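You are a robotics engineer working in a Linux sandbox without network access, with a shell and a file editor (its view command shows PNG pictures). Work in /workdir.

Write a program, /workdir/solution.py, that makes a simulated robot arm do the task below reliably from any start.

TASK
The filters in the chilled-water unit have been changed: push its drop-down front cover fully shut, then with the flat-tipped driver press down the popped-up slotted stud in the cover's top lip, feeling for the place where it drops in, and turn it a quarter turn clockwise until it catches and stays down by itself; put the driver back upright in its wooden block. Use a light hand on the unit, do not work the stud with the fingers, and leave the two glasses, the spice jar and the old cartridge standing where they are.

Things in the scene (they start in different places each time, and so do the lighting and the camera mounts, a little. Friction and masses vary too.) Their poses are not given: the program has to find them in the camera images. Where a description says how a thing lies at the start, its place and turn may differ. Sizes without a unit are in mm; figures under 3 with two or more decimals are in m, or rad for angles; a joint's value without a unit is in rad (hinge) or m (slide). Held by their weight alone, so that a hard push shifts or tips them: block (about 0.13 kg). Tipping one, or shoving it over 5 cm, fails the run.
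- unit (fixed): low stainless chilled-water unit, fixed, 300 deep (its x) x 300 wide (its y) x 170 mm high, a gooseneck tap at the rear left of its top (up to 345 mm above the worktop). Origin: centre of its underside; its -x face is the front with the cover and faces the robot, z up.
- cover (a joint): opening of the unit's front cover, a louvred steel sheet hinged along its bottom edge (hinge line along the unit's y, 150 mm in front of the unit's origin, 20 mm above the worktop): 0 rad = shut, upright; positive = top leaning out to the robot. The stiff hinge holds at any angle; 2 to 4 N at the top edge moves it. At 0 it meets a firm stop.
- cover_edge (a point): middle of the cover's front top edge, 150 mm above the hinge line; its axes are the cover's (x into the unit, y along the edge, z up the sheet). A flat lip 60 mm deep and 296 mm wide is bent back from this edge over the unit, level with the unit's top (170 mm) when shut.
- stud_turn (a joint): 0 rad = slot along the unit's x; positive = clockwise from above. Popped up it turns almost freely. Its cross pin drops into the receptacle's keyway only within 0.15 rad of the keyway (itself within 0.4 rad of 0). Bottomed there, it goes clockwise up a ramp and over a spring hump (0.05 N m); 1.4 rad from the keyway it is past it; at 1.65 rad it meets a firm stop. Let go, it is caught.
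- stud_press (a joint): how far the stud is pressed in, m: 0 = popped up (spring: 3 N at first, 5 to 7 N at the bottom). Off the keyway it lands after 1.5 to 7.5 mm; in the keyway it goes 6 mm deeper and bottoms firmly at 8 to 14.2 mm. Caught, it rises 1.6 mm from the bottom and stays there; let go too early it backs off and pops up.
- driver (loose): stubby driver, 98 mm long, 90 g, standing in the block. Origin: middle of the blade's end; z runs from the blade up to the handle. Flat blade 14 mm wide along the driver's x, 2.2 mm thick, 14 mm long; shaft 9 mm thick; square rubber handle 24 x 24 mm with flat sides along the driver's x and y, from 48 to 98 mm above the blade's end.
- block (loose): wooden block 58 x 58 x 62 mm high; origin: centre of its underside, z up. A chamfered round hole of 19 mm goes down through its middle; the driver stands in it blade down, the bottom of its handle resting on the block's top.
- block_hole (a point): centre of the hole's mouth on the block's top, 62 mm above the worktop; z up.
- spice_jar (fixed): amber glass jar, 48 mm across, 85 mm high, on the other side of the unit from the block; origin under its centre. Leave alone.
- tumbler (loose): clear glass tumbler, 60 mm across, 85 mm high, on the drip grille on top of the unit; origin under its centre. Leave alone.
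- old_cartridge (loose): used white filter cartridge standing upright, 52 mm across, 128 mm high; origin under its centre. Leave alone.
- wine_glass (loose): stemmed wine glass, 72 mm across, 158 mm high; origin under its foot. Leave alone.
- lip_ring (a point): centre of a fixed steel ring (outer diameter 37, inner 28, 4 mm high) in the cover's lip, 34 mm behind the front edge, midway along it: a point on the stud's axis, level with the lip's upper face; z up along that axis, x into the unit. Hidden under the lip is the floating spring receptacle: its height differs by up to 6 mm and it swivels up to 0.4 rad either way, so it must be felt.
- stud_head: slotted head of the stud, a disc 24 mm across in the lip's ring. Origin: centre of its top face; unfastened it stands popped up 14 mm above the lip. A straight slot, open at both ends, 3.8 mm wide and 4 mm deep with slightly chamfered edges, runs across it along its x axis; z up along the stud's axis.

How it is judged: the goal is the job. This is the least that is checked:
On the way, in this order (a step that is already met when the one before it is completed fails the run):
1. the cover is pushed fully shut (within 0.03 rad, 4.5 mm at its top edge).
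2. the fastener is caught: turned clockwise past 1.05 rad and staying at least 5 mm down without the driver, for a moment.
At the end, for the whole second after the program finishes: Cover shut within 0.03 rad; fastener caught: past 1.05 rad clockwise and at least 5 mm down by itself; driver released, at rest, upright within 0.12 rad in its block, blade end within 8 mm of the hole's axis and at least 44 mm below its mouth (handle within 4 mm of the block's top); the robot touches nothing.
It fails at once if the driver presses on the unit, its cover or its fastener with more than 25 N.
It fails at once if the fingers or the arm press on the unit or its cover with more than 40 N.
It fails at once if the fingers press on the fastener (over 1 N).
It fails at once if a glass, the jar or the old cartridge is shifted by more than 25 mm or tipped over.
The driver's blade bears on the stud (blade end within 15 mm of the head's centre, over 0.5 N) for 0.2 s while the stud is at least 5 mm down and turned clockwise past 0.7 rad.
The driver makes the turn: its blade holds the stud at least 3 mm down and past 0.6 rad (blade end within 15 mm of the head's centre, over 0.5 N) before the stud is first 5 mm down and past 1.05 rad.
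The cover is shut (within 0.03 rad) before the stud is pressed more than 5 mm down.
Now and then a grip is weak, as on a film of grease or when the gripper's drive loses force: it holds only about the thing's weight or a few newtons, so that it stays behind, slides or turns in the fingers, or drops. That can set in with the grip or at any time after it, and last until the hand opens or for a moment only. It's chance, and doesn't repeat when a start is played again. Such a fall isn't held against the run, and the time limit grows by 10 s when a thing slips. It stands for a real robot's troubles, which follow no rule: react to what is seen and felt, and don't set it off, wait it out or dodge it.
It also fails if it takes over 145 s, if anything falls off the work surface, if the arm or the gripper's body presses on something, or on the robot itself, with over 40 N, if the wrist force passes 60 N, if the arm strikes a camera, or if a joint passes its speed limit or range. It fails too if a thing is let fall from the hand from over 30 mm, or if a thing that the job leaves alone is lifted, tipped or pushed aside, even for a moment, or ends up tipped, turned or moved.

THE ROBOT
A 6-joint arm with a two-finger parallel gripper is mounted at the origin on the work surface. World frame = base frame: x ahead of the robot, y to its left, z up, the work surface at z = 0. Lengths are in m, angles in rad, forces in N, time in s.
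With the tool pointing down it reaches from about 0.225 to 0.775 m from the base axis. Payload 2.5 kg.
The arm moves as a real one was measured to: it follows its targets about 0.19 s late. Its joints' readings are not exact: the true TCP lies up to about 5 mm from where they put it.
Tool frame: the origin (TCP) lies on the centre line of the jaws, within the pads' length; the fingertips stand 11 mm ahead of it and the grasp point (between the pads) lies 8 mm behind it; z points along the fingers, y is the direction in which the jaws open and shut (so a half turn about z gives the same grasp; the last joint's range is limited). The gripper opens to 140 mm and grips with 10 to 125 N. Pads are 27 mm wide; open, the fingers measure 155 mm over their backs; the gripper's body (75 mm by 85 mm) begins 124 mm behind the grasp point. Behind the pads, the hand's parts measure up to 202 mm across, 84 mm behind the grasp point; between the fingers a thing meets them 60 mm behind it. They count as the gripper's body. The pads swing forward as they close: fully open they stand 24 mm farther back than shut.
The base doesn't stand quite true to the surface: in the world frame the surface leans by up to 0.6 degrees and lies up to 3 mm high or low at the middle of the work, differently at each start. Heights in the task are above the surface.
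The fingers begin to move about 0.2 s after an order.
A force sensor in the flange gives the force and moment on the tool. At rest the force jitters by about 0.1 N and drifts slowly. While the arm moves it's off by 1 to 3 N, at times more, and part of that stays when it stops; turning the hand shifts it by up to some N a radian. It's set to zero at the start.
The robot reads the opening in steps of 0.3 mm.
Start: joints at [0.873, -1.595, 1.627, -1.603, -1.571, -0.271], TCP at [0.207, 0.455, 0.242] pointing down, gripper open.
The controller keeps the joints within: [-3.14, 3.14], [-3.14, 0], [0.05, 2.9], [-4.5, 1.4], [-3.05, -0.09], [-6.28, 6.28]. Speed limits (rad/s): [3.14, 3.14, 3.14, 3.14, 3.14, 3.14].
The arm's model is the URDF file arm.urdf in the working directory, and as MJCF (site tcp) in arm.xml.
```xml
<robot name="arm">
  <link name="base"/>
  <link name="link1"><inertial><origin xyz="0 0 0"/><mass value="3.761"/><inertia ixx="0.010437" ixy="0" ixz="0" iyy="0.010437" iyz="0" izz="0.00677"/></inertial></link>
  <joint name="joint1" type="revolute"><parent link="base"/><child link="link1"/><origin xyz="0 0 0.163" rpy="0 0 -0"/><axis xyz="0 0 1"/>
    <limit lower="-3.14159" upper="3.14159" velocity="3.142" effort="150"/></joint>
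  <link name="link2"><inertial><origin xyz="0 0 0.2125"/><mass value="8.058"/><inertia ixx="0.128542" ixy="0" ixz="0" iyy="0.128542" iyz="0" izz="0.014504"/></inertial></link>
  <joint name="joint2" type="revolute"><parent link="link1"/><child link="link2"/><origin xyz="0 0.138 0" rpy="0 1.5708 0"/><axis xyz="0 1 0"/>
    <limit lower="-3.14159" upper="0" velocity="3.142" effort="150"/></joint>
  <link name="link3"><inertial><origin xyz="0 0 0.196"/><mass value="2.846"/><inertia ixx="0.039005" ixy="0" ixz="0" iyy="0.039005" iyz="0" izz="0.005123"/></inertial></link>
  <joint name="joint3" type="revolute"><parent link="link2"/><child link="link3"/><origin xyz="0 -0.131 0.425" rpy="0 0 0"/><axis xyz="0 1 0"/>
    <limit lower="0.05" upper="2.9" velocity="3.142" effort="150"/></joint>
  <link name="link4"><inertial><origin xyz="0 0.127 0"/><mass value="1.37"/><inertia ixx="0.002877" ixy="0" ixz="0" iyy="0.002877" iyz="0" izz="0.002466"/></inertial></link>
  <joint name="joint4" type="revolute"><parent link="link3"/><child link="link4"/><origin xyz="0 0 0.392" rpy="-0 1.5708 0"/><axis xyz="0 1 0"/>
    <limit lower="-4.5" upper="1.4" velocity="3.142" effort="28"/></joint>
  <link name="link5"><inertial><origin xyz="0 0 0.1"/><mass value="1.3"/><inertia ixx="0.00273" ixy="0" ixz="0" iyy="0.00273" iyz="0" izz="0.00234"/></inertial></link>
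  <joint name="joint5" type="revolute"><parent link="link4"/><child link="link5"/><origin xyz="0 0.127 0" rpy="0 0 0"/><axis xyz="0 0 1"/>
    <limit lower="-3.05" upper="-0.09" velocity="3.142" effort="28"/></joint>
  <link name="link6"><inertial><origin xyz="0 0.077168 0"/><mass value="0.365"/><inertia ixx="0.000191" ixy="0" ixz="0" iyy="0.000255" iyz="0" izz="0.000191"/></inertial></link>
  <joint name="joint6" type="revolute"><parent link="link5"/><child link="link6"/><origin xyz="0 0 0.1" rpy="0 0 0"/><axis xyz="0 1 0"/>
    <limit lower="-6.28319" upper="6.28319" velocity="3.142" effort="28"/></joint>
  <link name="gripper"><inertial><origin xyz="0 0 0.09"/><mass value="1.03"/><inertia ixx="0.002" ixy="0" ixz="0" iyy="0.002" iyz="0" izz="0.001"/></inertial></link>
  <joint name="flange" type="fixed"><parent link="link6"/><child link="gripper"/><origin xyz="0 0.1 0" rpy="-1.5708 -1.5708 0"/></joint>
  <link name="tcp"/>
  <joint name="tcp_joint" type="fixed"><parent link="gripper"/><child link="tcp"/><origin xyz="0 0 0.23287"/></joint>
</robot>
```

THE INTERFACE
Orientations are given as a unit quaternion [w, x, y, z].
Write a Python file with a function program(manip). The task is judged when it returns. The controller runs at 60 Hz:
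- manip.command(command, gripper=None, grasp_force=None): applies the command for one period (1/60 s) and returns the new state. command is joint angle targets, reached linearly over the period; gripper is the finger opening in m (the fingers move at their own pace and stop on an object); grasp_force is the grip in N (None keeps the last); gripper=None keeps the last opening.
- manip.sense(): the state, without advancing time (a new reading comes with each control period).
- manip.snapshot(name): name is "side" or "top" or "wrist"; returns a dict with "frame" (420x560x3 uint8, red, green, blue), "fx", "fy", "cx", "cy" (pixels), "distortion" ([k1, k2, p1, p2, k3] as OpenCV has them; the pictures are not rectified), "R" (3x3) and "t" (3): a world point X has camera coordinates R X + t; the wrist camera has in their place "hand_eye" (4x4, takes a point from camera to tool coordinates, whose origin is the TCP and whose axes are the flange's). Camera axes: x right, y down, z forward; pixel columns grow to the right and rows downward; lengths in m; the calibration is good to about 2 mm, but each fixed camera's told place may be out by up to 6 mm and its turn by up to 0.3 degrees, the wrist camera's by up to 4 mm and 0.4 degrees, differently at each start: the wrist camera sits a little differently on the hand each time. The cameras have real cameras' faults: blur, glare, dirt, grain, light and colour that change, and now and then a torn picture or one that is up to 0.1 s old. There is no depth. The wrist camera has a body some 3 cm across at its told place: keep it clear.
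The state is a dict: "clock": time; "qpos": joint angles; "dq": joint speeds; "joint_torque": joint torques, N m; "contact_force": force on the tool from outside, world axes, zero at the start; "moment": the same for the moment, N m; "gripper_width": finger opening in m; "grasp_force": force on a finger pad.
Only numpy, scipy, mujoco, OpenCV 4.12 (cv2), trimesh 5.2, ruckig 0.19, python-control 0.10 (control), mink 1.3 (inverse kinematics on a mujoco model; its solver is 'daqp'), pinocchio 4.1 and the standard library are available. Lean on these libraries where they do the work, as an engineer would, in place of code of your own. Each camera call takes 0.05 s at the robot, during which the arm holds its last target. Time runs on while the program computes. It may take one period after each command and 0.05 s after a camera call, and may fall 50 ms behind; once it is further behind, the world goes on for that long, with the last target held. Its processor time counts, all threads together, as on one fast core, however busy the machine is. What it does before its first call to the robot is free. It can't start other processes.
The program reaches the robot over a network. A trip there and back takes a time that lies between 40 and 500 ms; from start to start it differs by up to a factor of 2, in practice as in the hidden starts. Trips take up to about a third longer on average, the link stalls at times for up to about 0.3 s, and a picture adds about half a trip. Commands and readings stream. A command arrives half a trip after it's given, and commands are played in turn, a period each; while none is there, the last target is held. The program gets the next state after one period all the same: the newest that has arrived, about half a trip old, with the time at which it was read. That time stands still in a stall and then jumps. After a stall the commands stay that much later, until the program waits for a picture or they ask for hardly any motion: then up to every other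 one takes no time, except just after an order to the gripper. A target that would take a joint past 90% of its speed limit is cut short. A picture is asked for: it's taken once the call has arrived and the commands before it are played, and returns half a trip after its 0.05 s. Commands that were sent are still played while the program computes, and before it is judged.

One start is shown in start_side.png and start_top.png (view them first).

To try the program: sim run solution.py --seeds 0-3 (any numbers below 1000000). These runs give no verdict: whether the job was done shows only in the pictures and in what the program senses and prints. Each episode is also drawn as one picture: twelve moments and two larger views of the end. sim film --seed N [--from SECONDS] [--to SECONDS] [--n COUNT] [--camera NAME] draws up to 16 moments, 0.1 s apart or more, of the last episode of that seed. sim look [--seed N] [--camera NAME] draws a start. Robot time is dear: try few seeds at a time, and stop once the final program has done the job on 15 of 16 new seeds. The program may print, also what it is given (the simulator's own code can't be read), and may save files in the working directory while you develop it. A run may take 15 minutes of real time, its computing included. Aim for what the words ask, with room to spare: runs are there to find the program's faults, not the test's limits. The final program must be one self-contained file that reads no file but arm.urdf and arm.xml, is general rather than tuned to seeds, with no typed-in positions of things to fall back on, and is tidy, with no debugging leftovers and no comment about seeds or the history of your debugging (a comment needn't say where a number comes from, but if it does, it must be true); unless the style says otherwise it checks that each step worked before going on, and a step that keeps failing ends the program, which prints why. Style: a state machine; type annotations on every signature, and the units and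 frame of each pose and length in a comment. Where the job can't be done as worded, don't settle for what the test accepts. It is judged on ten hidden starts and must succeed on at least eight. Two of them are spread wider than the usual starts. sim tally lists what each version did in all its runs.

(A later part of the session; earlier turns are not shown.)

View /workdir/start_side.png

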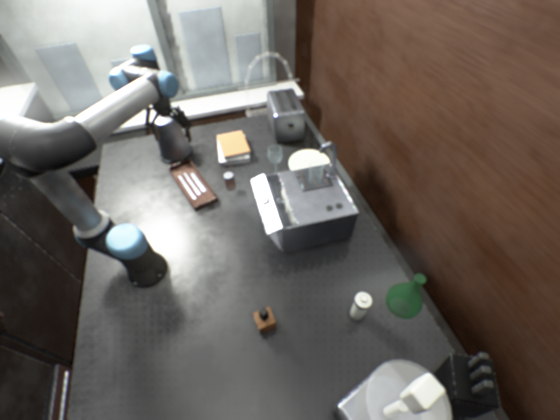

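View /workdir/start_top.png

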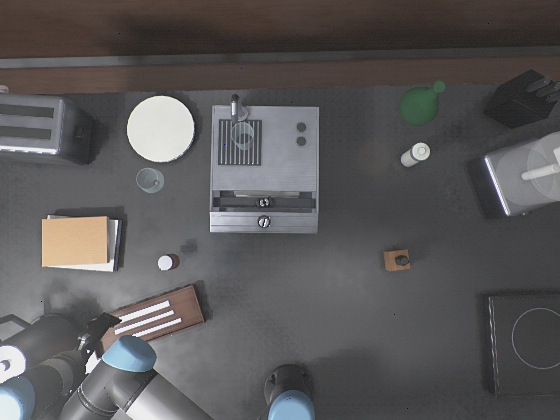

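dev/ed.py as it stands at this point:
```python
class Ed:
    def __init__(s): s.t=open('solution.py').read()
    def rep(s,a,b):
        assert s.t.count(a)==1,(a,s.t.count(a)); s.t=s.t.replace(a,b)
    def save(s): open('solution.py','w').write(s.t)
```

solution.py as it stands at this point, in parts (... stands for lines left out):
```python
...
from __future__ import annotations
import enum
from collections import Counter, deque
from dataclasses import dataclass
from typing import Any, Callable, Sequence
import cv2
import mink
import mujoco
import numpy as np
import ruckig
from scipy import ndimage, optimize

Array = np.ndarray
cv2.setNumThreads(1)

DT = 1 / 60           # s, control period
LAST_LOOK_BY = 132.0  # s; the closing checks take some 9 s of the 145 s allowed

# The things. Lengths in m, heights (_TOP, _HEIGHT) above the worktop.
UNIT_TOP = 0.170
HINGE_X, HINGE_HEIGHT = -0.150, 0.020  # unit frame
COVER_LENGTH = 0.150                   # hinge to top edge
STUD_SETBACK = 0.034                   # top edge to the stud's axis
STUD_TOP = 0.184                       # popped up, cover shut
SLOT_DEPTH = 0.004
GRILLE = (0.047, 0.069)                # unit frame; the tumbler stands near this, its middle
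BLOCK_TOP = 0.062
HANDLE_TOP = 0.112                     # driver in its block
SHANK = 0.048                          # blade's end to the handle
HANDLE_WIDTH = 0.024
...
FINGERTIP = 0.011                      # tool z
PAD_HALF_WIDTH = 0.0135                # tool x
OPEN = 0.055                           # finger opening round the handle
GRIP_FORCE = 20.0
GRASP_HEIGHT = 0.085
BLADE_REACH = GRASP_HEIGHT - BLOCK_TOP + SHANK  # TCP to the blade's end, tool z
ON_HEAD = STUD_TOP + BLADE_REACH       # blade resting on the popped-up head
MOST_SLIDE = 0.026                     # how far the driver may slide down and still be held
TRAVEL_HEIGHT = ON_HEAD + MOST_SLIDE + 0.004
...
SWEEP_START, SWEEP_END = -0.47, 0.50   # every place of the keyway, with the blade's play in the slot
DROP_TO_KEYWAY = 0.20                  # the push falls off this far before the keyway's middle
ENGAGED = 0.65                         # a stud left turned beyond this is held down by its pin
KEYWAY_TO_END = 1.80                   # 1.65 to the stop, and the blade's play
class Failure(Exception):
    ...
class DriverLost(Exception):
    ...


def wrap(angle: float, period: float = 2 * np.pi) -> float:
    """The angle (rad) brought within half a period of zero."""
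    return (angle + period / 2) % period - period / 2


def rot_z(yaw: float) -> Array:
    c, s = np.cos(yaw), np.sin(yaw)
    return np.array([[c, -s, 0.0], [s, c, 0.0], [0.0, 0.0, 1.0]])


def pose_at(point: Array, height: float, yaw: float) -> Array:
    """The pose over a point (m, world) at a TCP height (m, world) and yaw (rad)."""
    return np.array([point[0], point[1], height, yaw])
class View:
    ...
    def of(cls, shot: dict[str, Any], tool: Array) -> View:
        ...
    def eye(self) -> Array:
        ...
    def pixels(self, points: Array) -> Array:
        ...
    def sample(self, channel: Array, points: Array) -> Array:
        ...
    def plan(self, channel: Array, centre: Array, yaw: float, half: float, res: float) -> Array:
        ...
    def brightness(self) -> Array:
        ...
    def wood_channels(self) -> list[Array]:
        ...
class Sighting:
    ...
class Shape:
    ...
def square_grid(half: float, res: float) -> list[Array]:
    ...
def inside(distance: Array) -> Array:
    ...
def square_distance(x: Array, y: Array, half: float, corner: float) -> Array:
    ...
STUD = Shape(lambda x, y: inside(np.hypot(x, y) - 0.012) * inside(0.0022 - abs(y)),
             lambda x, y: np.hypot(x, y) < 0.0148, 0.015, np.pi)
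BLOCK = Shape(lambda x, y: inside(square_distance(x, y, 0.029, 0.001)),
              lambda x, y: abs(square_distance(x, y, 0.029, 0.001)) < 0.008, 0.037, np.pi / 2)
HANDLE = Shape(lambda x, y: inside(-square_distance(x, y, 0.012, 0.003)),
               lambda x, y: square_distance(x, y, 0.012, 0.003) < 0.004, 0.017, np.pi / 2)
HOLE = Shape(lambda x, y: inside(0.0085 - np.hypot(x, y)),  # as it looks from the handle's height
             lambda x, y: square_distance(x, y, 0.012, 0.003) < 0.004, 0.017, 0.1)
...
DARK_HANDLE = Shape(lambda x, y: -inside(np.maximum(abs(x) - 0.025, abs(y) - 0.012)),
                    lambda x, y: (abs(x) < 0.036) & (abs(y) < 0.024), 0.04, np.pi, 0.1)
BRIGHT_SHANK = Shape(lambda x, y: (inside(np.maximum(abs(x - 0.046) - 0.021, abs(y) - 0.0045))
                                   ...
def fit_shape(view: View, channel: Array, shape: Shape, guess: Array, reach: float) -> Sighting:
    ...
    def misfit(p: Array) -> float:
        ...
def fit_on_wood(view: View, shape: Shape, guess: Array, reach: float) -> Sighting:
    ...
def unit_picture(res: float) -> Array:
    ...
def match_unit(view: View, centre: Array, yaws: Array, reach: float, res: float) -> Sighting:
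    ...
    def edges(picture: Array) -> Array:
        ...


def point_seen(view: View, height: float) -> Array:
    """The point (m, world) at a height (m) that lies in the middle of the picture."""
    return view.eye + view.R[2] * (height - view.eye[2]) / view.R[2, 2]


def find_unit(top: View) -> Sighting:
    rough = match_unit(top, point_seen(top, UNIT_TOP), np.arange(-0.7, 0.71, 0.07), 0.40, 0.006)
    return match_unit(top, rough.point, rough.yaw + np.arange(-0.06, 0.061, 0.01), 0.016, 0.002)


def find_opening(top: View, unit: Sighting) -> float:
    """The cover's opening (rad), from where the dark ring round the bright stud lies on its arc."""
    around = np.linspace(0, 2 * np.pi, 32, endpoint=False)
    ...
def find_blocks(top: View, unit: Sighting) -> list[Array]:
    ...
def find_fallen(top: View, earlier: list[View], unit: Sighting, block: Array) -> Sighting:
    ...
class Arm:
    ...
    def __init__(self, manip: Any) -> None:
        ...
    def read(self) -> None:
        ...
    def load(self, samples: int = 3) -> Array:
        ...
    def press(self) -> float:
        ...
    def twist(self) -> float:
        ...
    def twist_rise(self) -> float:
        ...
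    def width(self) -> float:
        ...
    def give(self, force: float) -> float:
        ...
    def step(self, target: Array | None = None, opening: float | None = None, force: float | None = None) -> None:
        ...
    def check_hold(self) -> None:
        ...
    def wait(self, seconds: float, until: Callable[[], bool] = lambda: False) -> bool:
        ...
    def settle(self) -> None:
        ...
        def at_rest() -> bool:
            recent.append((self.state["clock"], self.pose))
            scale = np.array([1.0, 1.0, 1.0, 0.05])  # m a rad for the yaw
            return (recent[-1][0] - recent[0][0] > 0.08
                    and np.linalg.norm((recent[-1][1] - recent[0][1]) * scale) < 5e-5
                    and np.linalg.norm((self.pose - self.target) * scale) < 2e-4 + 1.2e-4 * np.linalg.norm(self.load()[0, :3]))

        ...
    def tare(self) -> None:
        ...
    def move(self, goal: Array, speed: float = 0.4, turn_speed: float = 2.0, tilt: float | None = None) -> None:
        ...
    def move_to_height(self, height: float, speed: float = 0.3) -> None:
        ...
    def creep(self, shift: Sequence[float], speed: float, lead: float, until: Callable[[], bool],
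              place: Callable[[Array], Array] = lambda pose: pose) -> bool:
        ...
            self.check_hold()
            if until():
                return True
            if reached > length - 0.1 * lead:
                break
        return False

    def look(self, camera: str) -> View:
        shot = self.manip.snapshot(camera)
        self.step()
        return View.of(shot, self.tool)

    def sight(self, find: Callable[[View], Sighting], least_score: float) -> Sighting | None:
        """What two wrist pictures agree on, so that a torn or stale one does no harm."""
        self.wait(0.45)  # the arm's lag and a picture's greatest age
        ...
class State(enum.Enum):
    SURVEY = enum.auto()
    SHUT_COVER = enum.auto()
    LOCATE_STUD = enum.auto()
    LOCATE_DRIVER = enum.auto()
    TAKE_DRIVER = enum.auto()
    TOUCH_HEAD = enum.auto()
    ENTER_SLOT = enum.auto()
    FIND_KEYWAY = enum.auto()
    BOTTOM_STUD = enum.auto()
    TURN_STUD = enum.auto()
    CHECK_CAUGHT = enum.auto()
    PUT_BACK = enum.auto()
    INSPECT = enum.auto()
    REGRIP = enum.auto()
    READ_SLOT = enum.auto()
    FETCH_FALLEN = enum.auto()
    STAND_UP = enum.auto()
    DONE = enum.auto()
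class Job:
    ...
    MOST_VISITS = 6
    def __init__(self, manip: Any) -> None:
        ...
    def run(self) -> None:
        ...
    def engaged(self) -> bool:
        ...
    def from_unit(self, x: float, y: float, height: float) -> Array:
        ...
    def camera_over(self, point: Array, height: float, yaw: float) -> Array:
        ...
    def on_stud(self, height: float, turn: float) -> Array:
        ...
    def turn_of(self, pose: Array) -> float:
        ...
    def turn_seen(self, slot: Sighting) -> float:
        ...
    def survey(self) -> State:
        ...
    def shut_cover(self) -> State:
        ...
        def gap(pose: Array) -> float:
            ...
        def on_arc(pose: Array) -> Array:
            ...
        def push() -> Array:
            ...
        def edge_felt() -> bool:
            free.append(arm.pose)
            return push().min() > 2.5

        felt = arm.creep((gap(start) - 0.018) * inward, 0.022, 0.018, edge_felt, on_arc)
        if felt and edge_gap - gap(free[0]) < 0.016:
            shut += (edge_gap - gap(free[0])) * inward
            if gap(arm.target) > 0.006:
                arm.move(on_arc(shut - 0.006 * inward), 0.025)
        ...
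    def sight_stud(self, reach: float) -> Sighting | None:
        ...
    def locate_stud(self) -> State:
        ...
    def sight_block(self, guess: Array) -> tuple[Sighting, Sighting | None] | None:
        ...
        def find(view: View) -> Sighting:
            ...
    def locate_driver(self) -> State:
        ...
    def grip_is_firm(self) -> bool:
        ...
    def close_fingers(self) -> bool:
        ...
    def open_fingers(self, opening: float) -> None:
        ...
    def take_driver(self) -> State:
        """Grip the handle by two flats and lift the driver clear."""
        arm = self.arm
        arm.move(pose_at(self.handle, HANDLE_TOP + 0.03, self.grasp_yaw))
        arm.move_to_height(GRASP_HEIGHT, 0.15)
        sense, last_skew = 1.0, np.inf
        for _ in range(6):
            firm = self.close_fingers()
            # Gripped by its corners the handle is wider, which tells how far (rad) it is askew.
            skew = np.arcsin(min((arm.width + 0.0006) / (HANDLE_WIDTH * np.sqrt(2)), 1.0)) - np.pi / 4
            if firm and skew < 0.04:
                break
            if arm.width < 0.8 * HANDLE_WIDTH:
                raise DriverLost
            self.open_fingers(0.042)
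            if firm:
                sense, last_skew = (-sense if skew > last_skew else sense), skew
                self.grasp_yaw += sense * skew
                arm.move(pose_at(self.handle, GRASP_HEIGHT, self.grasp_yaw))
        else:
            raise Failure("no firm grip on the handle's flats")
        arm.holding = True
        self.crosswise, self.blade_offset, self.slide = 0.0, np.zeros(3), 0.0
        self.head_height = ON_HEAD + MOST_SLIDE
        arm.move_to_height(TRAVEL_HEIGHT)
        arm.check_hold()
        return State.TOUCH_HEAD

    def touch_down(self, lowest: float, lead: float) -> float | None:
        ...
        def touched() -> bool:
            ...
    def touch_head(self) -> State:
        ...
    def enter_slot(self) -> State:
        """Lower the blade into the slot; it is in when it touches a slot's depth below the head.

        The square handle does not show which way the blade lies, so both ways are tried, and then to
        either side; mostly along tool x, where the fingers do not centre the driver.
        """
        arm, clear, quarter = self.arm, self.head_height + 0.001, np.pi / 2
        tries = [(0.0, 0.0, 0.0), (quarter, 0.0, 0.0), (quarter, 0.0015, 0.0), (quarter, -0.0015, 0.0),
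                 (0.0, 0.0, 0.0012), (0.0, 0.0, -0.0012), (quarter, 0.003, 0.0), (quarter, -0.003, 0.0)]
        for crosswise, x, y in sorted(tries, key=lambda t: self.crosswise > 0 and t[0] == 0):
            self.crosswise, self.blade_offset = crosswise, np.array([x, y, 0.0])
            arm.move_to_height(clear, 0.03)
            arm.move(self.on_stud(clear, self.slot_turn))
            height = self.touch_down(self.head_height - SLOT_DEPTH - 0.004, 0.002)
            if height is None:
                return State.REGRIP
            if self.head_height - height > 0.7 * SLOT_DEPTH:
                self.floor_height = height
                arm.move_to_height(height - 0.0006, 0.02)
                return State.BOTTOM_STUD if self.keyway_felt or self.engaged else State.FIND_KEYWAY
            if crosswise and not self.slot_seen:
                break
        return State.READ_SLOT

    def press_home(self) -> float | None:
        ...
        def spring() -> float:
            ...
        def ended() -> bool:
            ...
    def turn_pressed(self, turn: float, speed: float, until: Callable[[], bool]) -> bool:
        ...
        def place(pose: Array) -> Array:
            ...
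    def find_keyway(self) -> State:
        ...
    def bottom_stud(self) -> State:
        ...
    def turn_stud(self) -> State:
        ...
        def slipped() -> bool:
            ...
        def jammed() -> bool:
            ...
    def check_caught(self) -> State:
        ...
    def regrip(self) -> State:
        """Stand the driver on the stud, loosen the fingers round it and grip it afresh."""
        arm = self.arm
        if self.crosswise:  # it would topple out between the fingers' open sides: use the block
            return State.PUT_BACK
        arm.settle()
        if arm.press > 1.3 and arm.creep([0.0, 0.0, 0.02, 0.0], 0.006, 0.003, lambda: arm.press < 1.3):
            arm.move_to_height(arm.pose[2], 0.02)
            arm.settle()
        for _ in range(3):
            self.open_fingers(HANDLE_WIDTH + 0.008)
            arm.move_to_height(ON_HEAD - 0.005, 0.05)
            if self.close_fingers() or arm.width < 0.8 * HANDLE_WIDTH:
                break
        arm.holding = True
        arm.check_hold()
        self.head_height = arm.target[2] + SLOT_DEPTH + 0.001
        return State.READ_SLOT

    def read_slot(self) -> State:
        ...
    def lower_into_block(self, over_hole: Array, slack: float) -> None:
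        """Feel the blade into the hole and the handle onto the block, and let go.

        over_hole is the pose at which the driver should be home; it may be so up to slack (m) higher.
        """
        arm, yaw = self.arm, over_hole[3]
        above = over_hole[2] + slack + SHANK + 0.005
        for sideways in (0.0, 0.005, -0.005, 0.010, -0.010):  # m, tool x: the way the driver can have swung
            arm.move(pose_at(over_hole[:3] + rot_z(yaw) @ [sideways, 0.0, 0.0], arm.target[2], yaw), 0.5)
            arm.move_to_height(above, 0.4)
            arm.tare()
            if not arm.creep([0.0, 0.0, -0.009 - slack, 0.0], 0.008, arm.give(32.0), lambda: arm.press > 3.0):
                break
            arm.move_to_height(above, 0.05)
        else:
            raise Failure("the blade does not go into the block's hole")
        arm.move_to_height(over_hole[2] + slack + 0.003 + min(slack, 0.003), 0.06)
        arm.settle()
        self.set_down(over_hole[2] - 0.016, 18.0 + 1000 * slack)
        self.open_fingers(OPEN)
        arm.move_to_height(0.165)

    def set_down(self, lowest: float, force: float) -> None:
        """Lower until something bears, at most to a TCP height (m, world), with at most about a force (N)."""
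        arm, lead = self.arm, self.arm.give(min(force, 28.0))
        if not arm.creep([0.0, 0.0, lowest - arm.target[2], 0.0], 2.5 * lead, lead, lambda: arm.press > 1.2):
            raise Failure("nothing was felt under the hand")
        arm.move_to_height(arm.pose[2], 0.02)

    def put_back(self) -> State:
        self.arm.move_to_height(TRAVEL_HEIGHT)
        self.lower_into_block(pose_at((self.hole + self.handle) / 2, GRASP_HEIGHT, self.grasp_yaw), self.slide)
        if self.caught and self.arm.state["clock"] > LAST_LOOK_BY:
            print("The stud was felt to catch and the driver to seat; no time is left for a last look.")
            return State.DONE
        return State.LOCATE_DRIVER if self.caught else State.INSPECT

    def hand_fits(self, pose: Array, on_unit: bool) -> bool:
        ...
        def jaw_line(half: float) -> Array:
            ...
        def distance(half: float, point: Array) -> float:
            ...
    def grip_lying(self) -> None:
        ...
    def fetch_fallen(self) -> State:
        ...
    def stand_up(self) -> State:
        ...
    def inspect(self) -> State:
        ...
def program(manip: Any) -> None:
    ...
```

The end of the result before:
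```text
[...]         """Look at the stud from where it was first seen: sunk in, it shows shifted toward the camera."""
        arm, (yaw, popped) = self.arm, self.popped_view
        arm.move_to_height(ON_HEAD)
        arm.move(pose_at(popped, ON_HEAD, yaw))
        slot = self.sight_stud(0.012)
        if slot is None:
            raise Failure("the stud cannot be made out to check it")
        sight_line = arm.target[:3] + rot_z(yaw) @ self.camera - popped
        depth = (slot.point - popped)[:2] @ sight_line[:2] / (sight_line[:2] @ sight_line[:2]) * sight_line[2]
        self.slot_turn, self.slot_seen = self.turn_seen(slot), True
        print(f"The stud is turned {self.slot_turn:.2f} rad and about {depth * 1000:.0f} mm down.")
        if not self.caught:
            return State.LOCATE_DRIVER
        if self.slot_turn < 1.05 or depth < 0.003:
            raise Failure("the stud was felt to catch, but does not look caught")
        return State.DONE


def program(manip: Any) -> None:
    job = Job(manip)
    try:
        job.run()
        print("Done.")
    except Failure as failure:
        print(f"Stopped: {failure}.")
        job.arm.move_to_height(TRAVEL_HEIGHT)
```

```bash
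cd /workdir; cat > dev/edit11.py <<'E'
from ed import Ed
e=Ed()
e.rep('''            if gap(arm.target) > 0.006:
                arm.move(on_arc(shut - 0.006 * inward), 0.025)''','''            if gap(arm.target) > 0.0075:
                arm.move(on_arc(shut - 0.0075 * inward), 0.025)''')
e.rep('LAST_LOOK_BY = 132.0  # s; the closing checks take some 9 s of the 145 s allowed','LAST_LOOK_BY = 128.0  # s; the closing checks take about 10 s of the 145 s allowed')
e.rep('in sorted(tries, key=lambda t: self.crosswise > 0 and t[0] == 0):','in tries:')
e.rep('''                break
        return State.READ_SLOT
''','''                break
        self.crosswise, self.blade_offset = 0.0, np.zeros(3)
        return State.READ_SLOT
''')
e.rep('''            return (recent[-1][0] - recent[0][0] > 0.08
''','''            allowed = 2e-4 + 1.2e-4 * np.linalg.norm(self.load()[0, :3])  # m
            return (recent[-1][0] - recent[0][0] > 0.08
''')
e.rep('< 2e-4 + 1.2e-4 * np.linalg.norm(self.load()[0, :3]))','< allowed)')
e.rep('''    def put_back(self) -> State:
''','''    def put_back(self) -> State:
        """Stand the driver in its block, turned as it was taken."""
''')
e.rep('''        self.set_down(over_hole[2] - 0.016, 18.0 + 1000 * slack)
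''','''        self.set_down(over_hole[2] - 0.016, 18.0 if slack < 0.005 else 26.0)  # brisker over a longer way
''')
e.rep('self.arm.give(min(force, 28.0))','self.arm.give(force)')
e.rep('''        for _ in range(6):
            firm =''','''        for _ in range(6):
            firm =''')
e.rep('''def rot_z(yaw: float) -> Array:
''','''def rot_z(yaw: float) -> Array:
    """The rotation by yaw (rad) about z."""
''')
e.rep('''    def look(self, camera: str) -> View:
''','''    def look(self, camera: str) -> View:
        """A picture from the named camera; for the wrist camera the arm must be at rest."""
''')
e.rep('''def find_unit(top: View) -> Sighting:
''','''def find_unit(top: View) -> Sighting:
    """The middle of the unit's top (m, world) and its yaw, anywhere under the top camera."""
''')
e.save()
E
python dev/edit11.py; awk 'length>120' solution.py; python -m pyflakes solution.py 2>/dev/null; cat > dev/fin.sh <<'E'
cd /workdir; sim run solution.py --seeds $1 | grep -v "printed:" | python -c "
import sys,re
t=sys.stdin.read()
t=re.sub(r'\n +(\d+\.\d) s  ([A-Z_]+)',r' | \1 \2',t)
t=re.sub(r'peaks \(.*?\):','',t)
print(t)"
E
bash dev/fin.sh 100-107
```

```text
seed 100: ran (96.69 s, 1.21 s of it while the program computed)
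   {'wrist_N': 17.44, 'joint_speed': 0.76} | 0.0 SURVEY | 0.5 SHUT_COVER | 18.6 LOCATE_STUD | 28.2 LOCATE_DRIVER | 34.5 TAKE_DRIVER | 38.4 TOUCH_HEAD | 50.1 ENTER_SLOT | 55.0 FIND_KEYWAY | 66.0 TURN_STUD | 71.1 CHECK_CAUGHT | 73.5 PUT_BACK | 87.4 LOCATE_DRIVER | 90.3 INSPECT
    The stud is turned 1.31 rad and about 7 mm down.
    Done.
seed 101: ran (101.44 s, 1.64 s of it while the program computed)
   {'wrist_N': 16.43, 'joint_speed': 0.76} | 0.0 SURVEY | 0.6 SHUT_COVER | 16.5 LOCATE_STUD | 26.0 LOCATE_DRIVER | 32.5 TAKE_DRIVER | 36.3 TOUCH_HEAD | 46.9 ENTER_SLOT | 51.8 FIND_KEYWAY | 65.9 TURN_STUD | 71.4 CHECK_CAUGHT | 73.8 PUT_BACK | 91.8 LOCATE_DRIVER | 94.8 INSPECT
    The stud is turned 1.71 rad and about 7 mm down.
    Done.
seed 102: ran (97.34 s, 1.23 s of it while the program computed)
   {'wrist_N': 17.08, 'joint_speed': 0.85} | 0.0 SURVEY | 0.5 SHUT_COVER | 16.1 LOCATE_STUD | 25.3 LOCATE_DRIVER | 31.4 TAKE_DRIVER | 36.8 TOUCH_HEAD | 47.4 ENTER_SLOT | 52.2 FIND_KEYWAY | 64.5 TURN_STUD | 69.7 CHECK_CAUGHT | 72.1 PUT_BACK | 88.3 LOCATE_DRIVER | 91.1 INSPECT
    The stud is turned 1.56 rad and about 6 mm down.
    Done.
seed 103: ran (90.52 s, 1.23 s of it while the program computed)
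   {'wrist_N': 17.24, 'joint_speed': 0.86} | 0.0 SURVEY | 0.4 SHUT_COVER | 17.8 LOCATE_STUD | 26.1 LOCATE_DRIVER | 31.9 TAKE_DRIVER | 35.4 TOUCH_HEAD | 44.9 ENTER_SLOT | 49.3 FIND_KEYWAY | 61.5 TURN_STUD | 66.7 CHECK_CAUGHT | 68.9 PUT_BACK | 82.3 LOCATE_DRIVER | 84.8 INSPECT
    The stud is turned 1.40 rad and about 9 mm down.
    Done.
seed 104: ran (87.96 s, 1.1 s of it while the program computed)
   {'wrist_N': 16.04, 'joint_speed': 0.75} | 0.0 SURVEY | 0.4 SHUT_COVER | 15.8 LOCATE_STUD | 23.6 LOCATE_DRIVER | 29.0 TAKE_DRIVER | 34.0 TOUCH_HEAD | 44.1 ENTER_SLOT | 48.3 FIND_KEYWAY | 60.8 TURN_STUD | 65.8 CHECK_CAUGHT | 68.0 PUT_BACK | 79.9 LOCATE_DRIVER | 82.3 INSPECT
    The stud is turned 1.69 rad and about 7 mm down.
    Done.
seed 105: ran (101.24 s, 1.93 s of it while the program computed)
   {'wrist_N': 16.2, 'joint_speed': 0.85} | 0.0 SURVEY | 0.5 SHUT_COVER | 16.6 LOCATE_STUD | 26.3 LOCATE_DRIVER | 33.1 TAKE_DRIVER | 37.0 TOUCH_HEAD | 49.0 ENTER_SLOT | 54.0 FIND_KEYWAY | 67.6 TURN_STUD | 74.5 CHECK_CAUGHT | 77.0 PUT_BACK | 90.1 LOCATE_DRIVER | 94.6 INSPECT
    The stud is turned 1.58 rad and about 6 mm down.
    Done.
seed 106: ran (92.82 s, 2.28 s of it while the program computed)
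   {'wrist_N': 15.11, 'joint_speed': 0.76} | 0.0 SURVEY | 0.4 SHUT_COVER | 15.8 LOCATE_STUD | 23.5 LOCATE_DRIVER | 29.2 TAKE_DRIVER | 32.8 TOUCH_HEAD | 42.5 ENTER_SLOT | 50.1 FIND_KEYWAY | 64.7 TURN_STUD | 69.7 CHECK_CAUGHT | 71.8 PUT_BACK | 83.0 LOCATE_DRIVER | 87.0 INSPECT
    The stud is turned 1.85 rad and about 10 mm down.
    Done.
seed 107: ran (84.11 s, 1.06 s of it while the program computed)
   {'wrist_N': 14.47, 'joint_speed': 0.85} | 0.0 SURVEY | 0.4 SHUT_COVER | 14.7 LOCATE_STUD | 22.8 LOCATE_DRIVER | 28.4 TAKE_DRIVER | 32.1 TOUCH_HEAD | 41.8 ENTER_SLOT | 46.0 FIND_KEYWAY | 56.2 TURN_STUD | 61.2 CHECK_CAUGHT | 63.4 PUT_BACK | 75.8 LOCATE_DRIVER | 78.5 INSPECT
    The stud is turned 1.27 rad and about 9 mm down.
    Done.
seed 100 drawn, picture: /workdir/pics/film_41_100.png
seed 101 drawn, picture: /workdir/pics/film_41_101.png
seed 102 drawn, picture: /workdir/pics/film_41_102.png
seed 103 drawn, picture: /workdir/pics/film_41_103.png
seed 104 drawn, picture: /workdir/pics/film_41_104.png
seed 105 drawn, picture: /workdir/pics/film_41_105.png
seed 106 drawn, picture: /workdir/pics/film_41_106.png
seed 107 drawn, picture: /workdir/pics/film_41_107.png
8 run
```

```bash
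cd /workdir; bash dev/fin.sh 108-115
```

View /workdir/pics/film_41_106.png

```text
seed 108: ran (87.49 s, 1.28 s of it while the program computed)
   {'wrist_N': 16.13, 'joint_speed': 0.76} | 0.0 SURVEY | 0.4 SHUT_COVER | 15.4 LOCATE_STUD | 23.6 LOCATE_DRIVER | 29.2 TAKE_DRIVER | 32.9 TOUCH_HEAD | 42.0 ENTER_SLOT | 46.3 FIND_KEYWAY | 56.8 TURN_STUD | 61.6 CHECK_CAUGHT | 63.9 PUT_BACK | 79.2 LOCATE_DRIVER | 81.8 INSPECT
    The stud is turned 1.31 rad and about 9 mm down.
    Done.
seed 109: ran (91.87 s, 1.12 s of it while the program computed)
   {'wrist_N': 16.64, 'joint_speed': 0.76} | 0.0 SURVEY | 0.5 SHUT_COVER | 14.9 LOCATE_STUD | 23.1 LOCATE_DRIVER | 29.0 TAKE_DRIVER | 32.8 TOUCH_HEAD | 41.8 ENTER_SLOT | 46.2 FIND_KEYWAY | 60.5 TURN_STUD | 65.6 CHECK_CAUGHT | 67.8 PUT_BACK | 83.6 LOCATE_DRIVER | 86.1 INSPECT
    The stud is turned 1.57 rad and about 11 mm down.
    Done.
seed 110: ran (132.52 s, 1.49 s of it while the program computed)
   {'wrist_N': 18.16, 'joint_speed': 0.76} | 0.0 SURVEY | 0.5 SHUT_COVER | 18.6 LOCATE_STUD | 27.6 LOCATE_DRIVER | 34.0 TAKE_DRIVER | 37.8 TOUCH_HEAD | 48.5 ENTER_SLOT | 53.9 FIND_KEYWAY | 67.7 REGRIP | 73.3 READ_SLOT | 78.2 TOUCH_HEAD | 81.3 ENTER_SLOT | 86.0 FIND_KEYWAY | 101.1 TURN_STUD | 106.3 CHECK_CAUGHT | 108.7 PUT_BACK | 123.4 LOCATE_DRIVER | 126.3 INSPECT
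    The stud is turned 1.39 rad and about 12 mm down.
    Done.
seed 111: ran (88.64 s, 1.65 s of it while the program computed)
   {'wrist_N': 18.06, 'joint_speed': 0.76} | 0.0 SURVEY | 0.5 SHUT_COVER | 16.7 LOCATE_STUD | 25.0 LOCATE_DRIVER | 30.9 TAKE_DRIVER | 34.8 TOUCH_HEAD | 44.2 ENTER_SLOT | 48.8 FIND_KEYWAY | 58.1 TURN_STUD | 62.9 CHECK_CAUGHT | 65.2 PUT_BACK | 79.6 LOCATE_DRIVER | 82.6 INSPECT
    The stud is turned 1.28 rad and about 7 mm down.
    Done.
seed 112: ran (90.26 s, 0.68 s of it while the program computed)
   {'wrist_N': 16.92, 'joint_speed': 0.89} | 0.0 SURVEY | 0.4 SHUT_COVER | 16.1 LOCATE_STUD | 24.9 LOCATE_DRIVER | 30.5 TAKE_DRIVER | 34.1 TOUCH_HEAD | 44.5 ENTER_SLOT | 49.0 FIND_KEYWAY | 62.6 TURN_STUD | 67.7 CHECK_CAUGHT | 69.9 PUT_BACK | 82.0 LOCATE_DRIVER | 84.4 INSPECT
    The stud is turned 1.82 rad and about 7 mm down.
    Done.
seed 113: ran (88.0 s, 0.9 s of it while the program computed)
   {'wrist_N': 15.73, 'joint_speed': 0.77} | 0.0 SURVEY | 0.4 SHUT_COVER | 14.8 LOCATE_STUD | 22.8 LOCATE_DRIVER | 28.3 TAKE_DRIVER | 32.2 TOUCH_HEAD | 41.5 ENTER_SLOT | 46.0 FIND_KEYWAY | 60.0 TURN_STUD | 65.1 CHECK_CAUGHT | 67.3 PUT_BACK | 80.1 LOCATE_DRIVER | 82.6 INSPECT
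    The stud is turned 1.85 rad and about 8 mm down.
    Done.
seed 114: ran (95.86 s, 0.86 s of it while the program computed)
   {'wrist_N': 17.6, 'joint_speed': 0.81} | 0.0 SURVEY | 0.6 SHUT_COVER | 17.0 LOCATE_STUD | 26.1 LOCATE_DRIVER | 32.3 TAKE_DRIVER | 36.2 TOUCH_HEAD | 47.3 ENTER_SLOT | 52.0 FIND_KEYWAY | 66.4 TURN_STUD | 71.8 CHECK_CAUGHT | 74.0 PUT_BACK | 87.0 LOCATE_DRIVER | 89.9 INSPECT
    The stud is turned 1.55 rad and about 9 mm down.
    Done.
seed 115: ran (84.72 s, 0.74 s of it while the program computed)
   {'wrist_N': 15.85, 'joint_speed': 0.84} | 0.0 SURVEY | 0.5 SHUT_COVER | 14.8 LOCATE_STUD | 22.5 LOCATE_DRIVER | 28.1 TAKE_DRIVER | 31.9 TOUCH_HEAD | 41.2 ENTER_SLOT | 45.5 FIND_KEYWAY | 57.6 TURN_STUD | 62.6 CHECK_CAUGHT | 64.8 PUT_BACK | 76.7 LOCATE_DRIVER | 79.3 INSPECT
    The stud is turned 1.66 rad and about 8 mm down.
    Done.
seed 108 drawn, picture: /workdir/pics/film_49_108.png
seed 109 drawn, picture: /workdir/pics/film_49_109.png
seed 110 drawn, picture: /workdir/pics/film_49_110.png
seed 111 drawn, picture: /workdir/pics/film_49_111.png
seed 112 drawn, picture: /workdir/pics/film_49_112.png
seed 113 drawn, picture: /workdir/pics/film_49_113.png
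seed 114 drawn, picture: /workdir/pics/film_49_114.png
seed 115 drawn, picture: /workdir/pics/film_49_115.png
8 run
```

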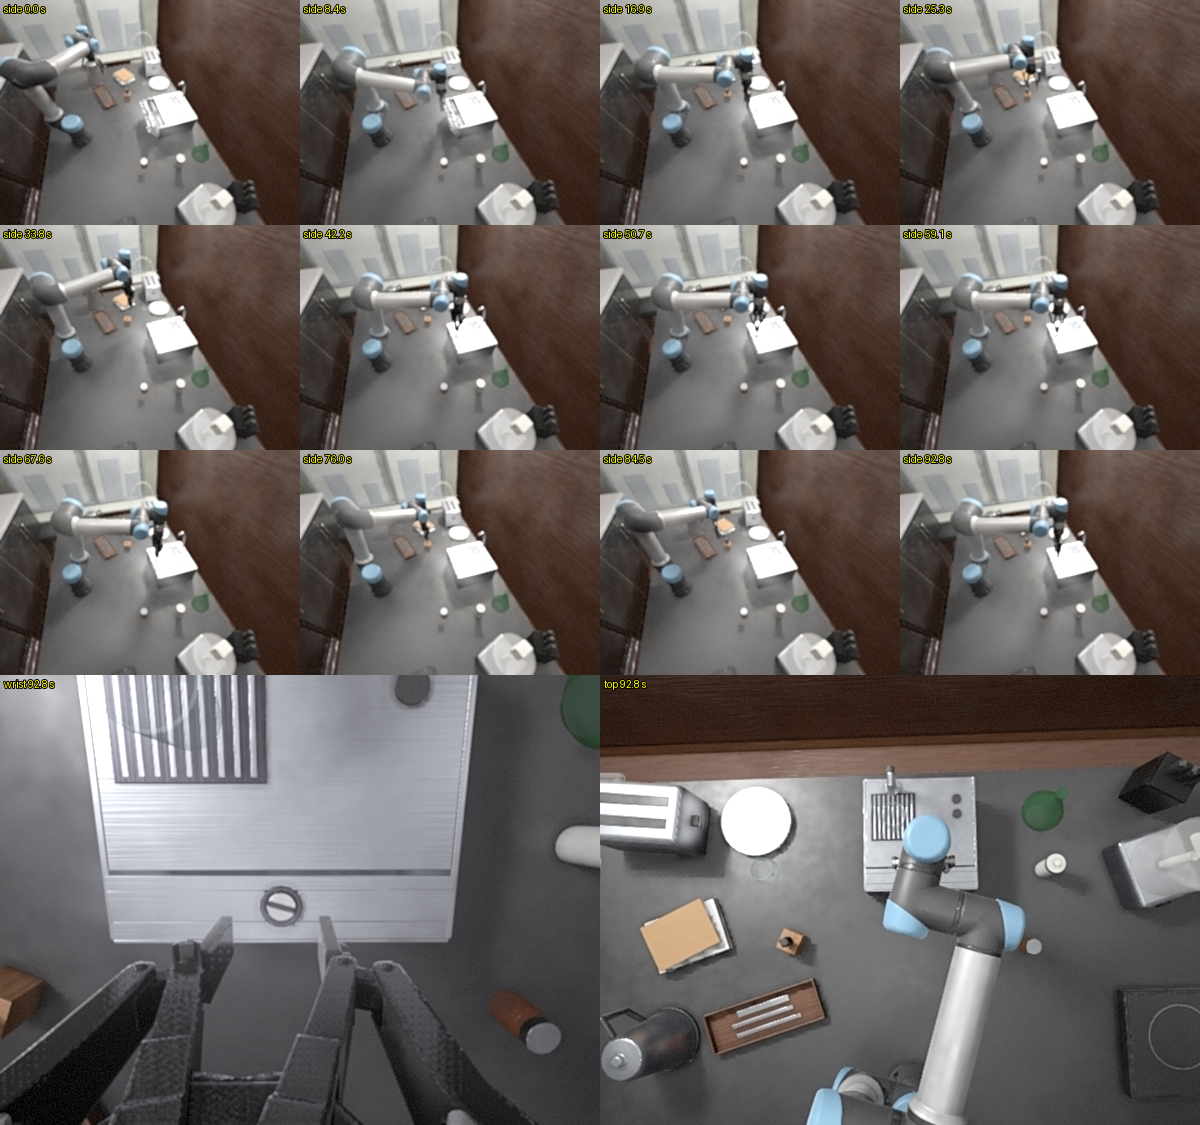

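```bash
cd /workdir; python -c "
import cv2,numpy as np,glob
t=[]
for s in range(100,116):
  im=cv2.imread(glob.glob(f'pics/film_4*_{s}.png')[0]);a=cv2.resize(im[825:975,150:420],(243,135));b=im[765:1015,690:1130]
  t.append(np.vstack([np.pad(a,((0,0),(98,99),(0,0))),b]))
cv2.imwrite('/tmp/m.png',np.vstack([np.hstack(t[i:i+4]) for i in range(0,16,4)]))"; sim tally solution.py; grep -n -i "seed\|debug\|pickle\|open(" solution.py; wc -l solution.py
```

View /tmp/m.png

```text
versions 1-4: 8 runs
version 5, dev/run.py: 6 runs, on seeds 7-12; peak wrist force 18 N, highest fall 0 mm, largest shift of a thing to be left alone 0 mm
version 6, dev/run.py: 2 runs, on seeds 8-9; peak wrist force 22 N, highest fall 0 mm, largest shift of a thing to be left alone 0 mm
version 7, dev/run.py: 1 runs, on seeds 18; peak wrist force 17 N, highest fall 0 mm, largest shift of a thing to be left alone 0 mm
version 8, dev/run.py: 2 runs, on seeds 21-22; peak wrist force 24 N, highest fall 0 mm, largest shift of a thing to be left alone 0 mm
version 9, dev/run.py: 4 runs, on seeds 17-20; peak wrist force 16 N, highest fall 120 mm, largest shift of a thing to be left alone 0 mm
version 10, dev/run.py: 2 runs, on seeds 19-20; peak wrist force 60 N, highest fall 145 mm, largest shift of a thing to be left alone 0 mm
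version 11, dev/run.py: 3 runs, on seeds 23-25; peak wrist force 24 N, highest fall 97 mm, largest shift of a thing to be left alone 0 mm
version 12, dev/run.py: 1 runs, on seeds 23; peak wrist force 15 N, highest fall 172 mm, largest shift of a thing to be left alone 0 mm
version 13, dev/run.py: 1 runs, on seeds 24; peak wrist force 18 N, highest fall 236 mm, largest shift of a thing to be left alone 0 mm
version 14, dev/run.py: 1 runs, on seeds 24; peak wrist force 30 N, highest fall 128 mm, largest shift of a thing to be left alone 0 mm
version 15, dev/run.py: 2 runs, on seeds 26-27; peak wrist force 20 N, highest fall 154 mm, largest shift of a thing to be left alone 0 mm
version 16, solution.py as it stands: 16 runs, on seeds 100-115; peak wrist force 18 N, highest fall 0 mm, largest shift of a thing to be left alone 0 mm
1148 solution.py
```

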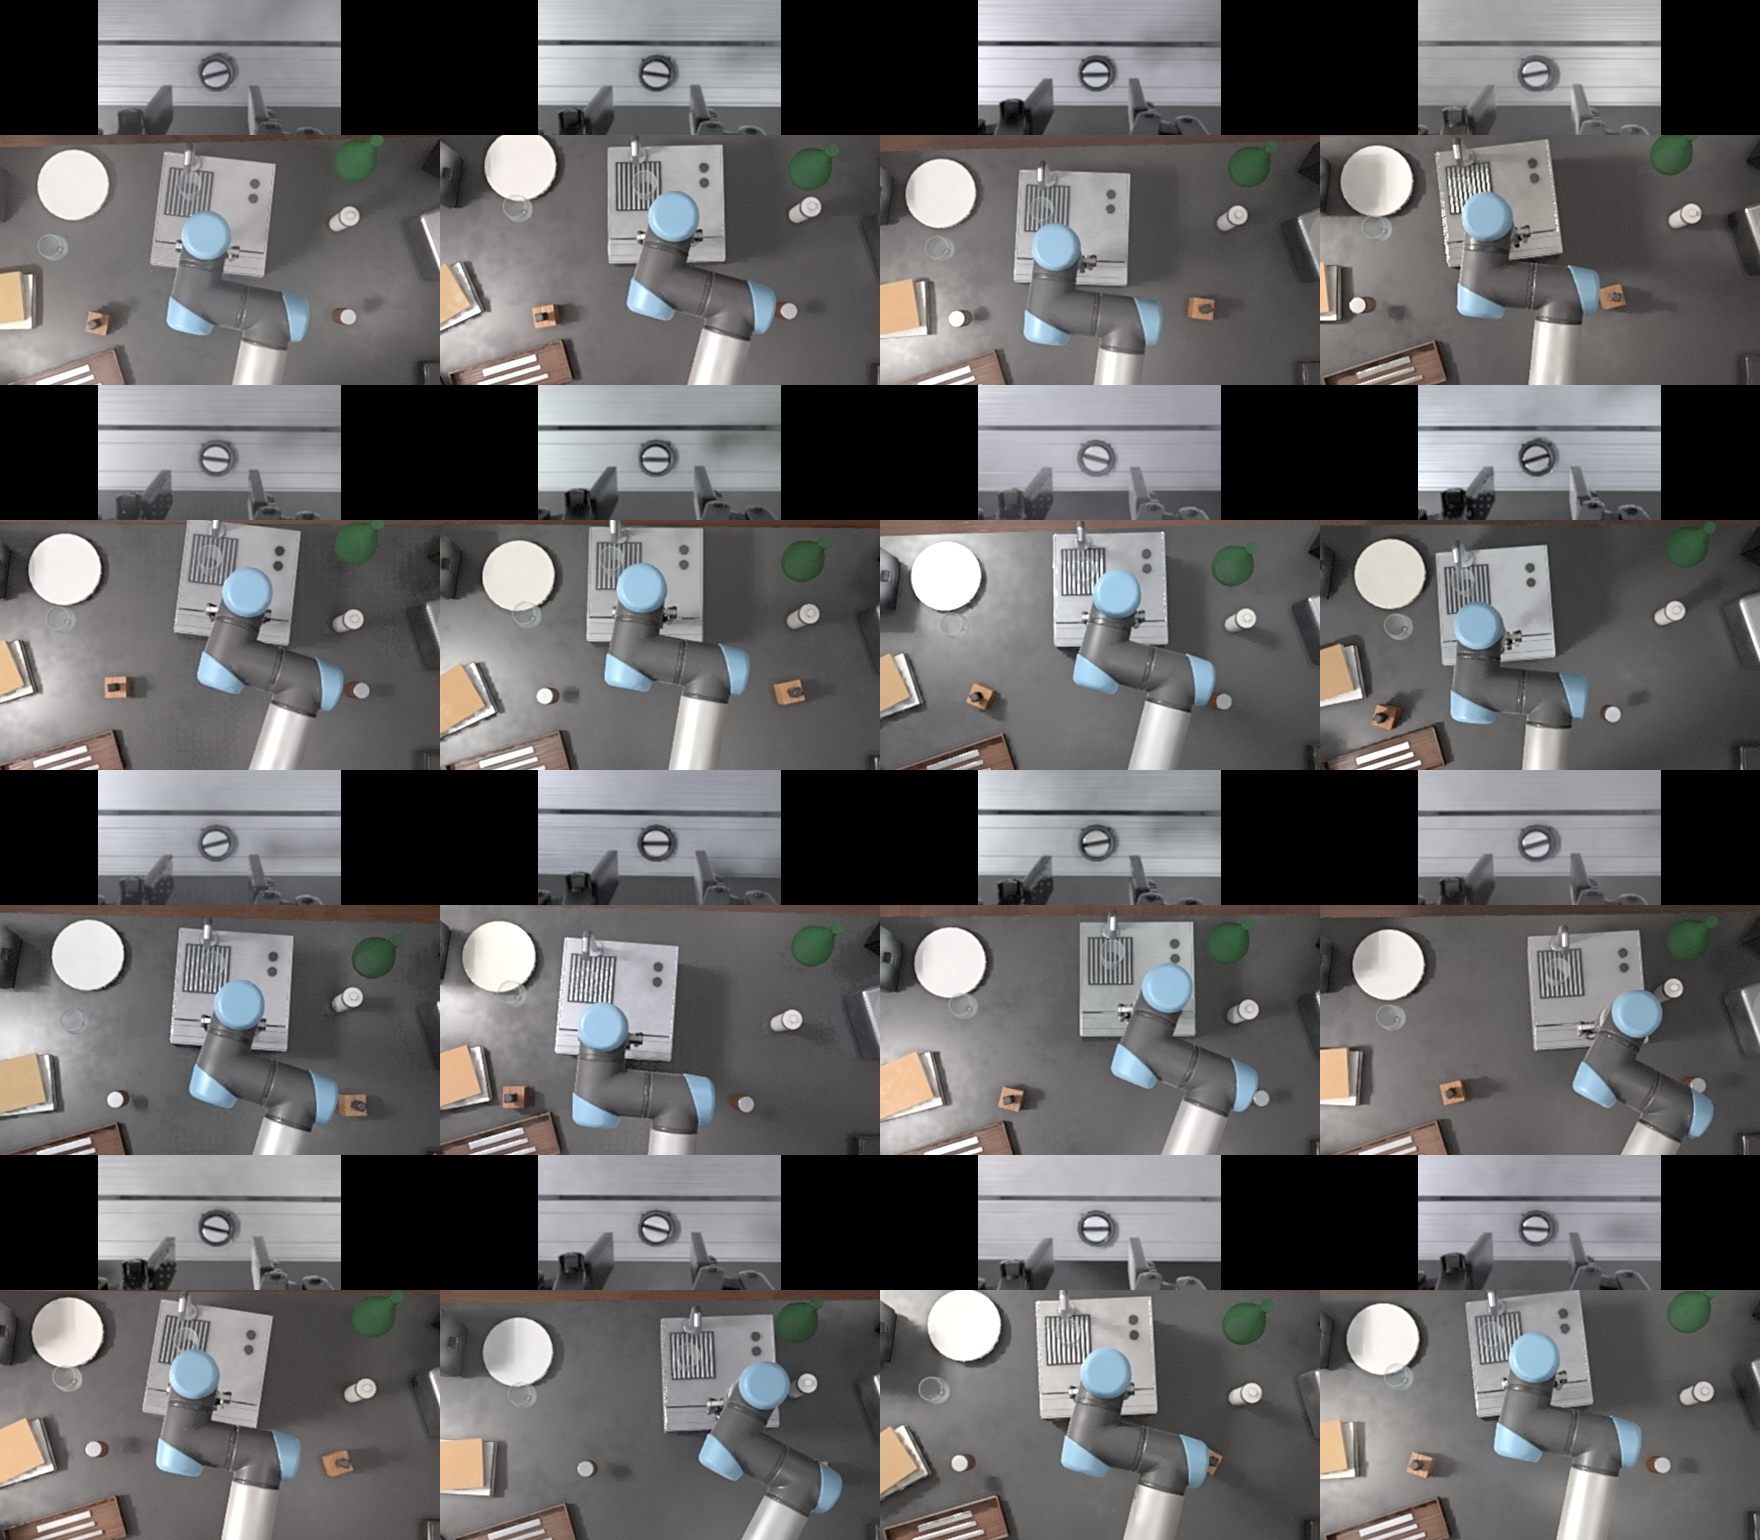

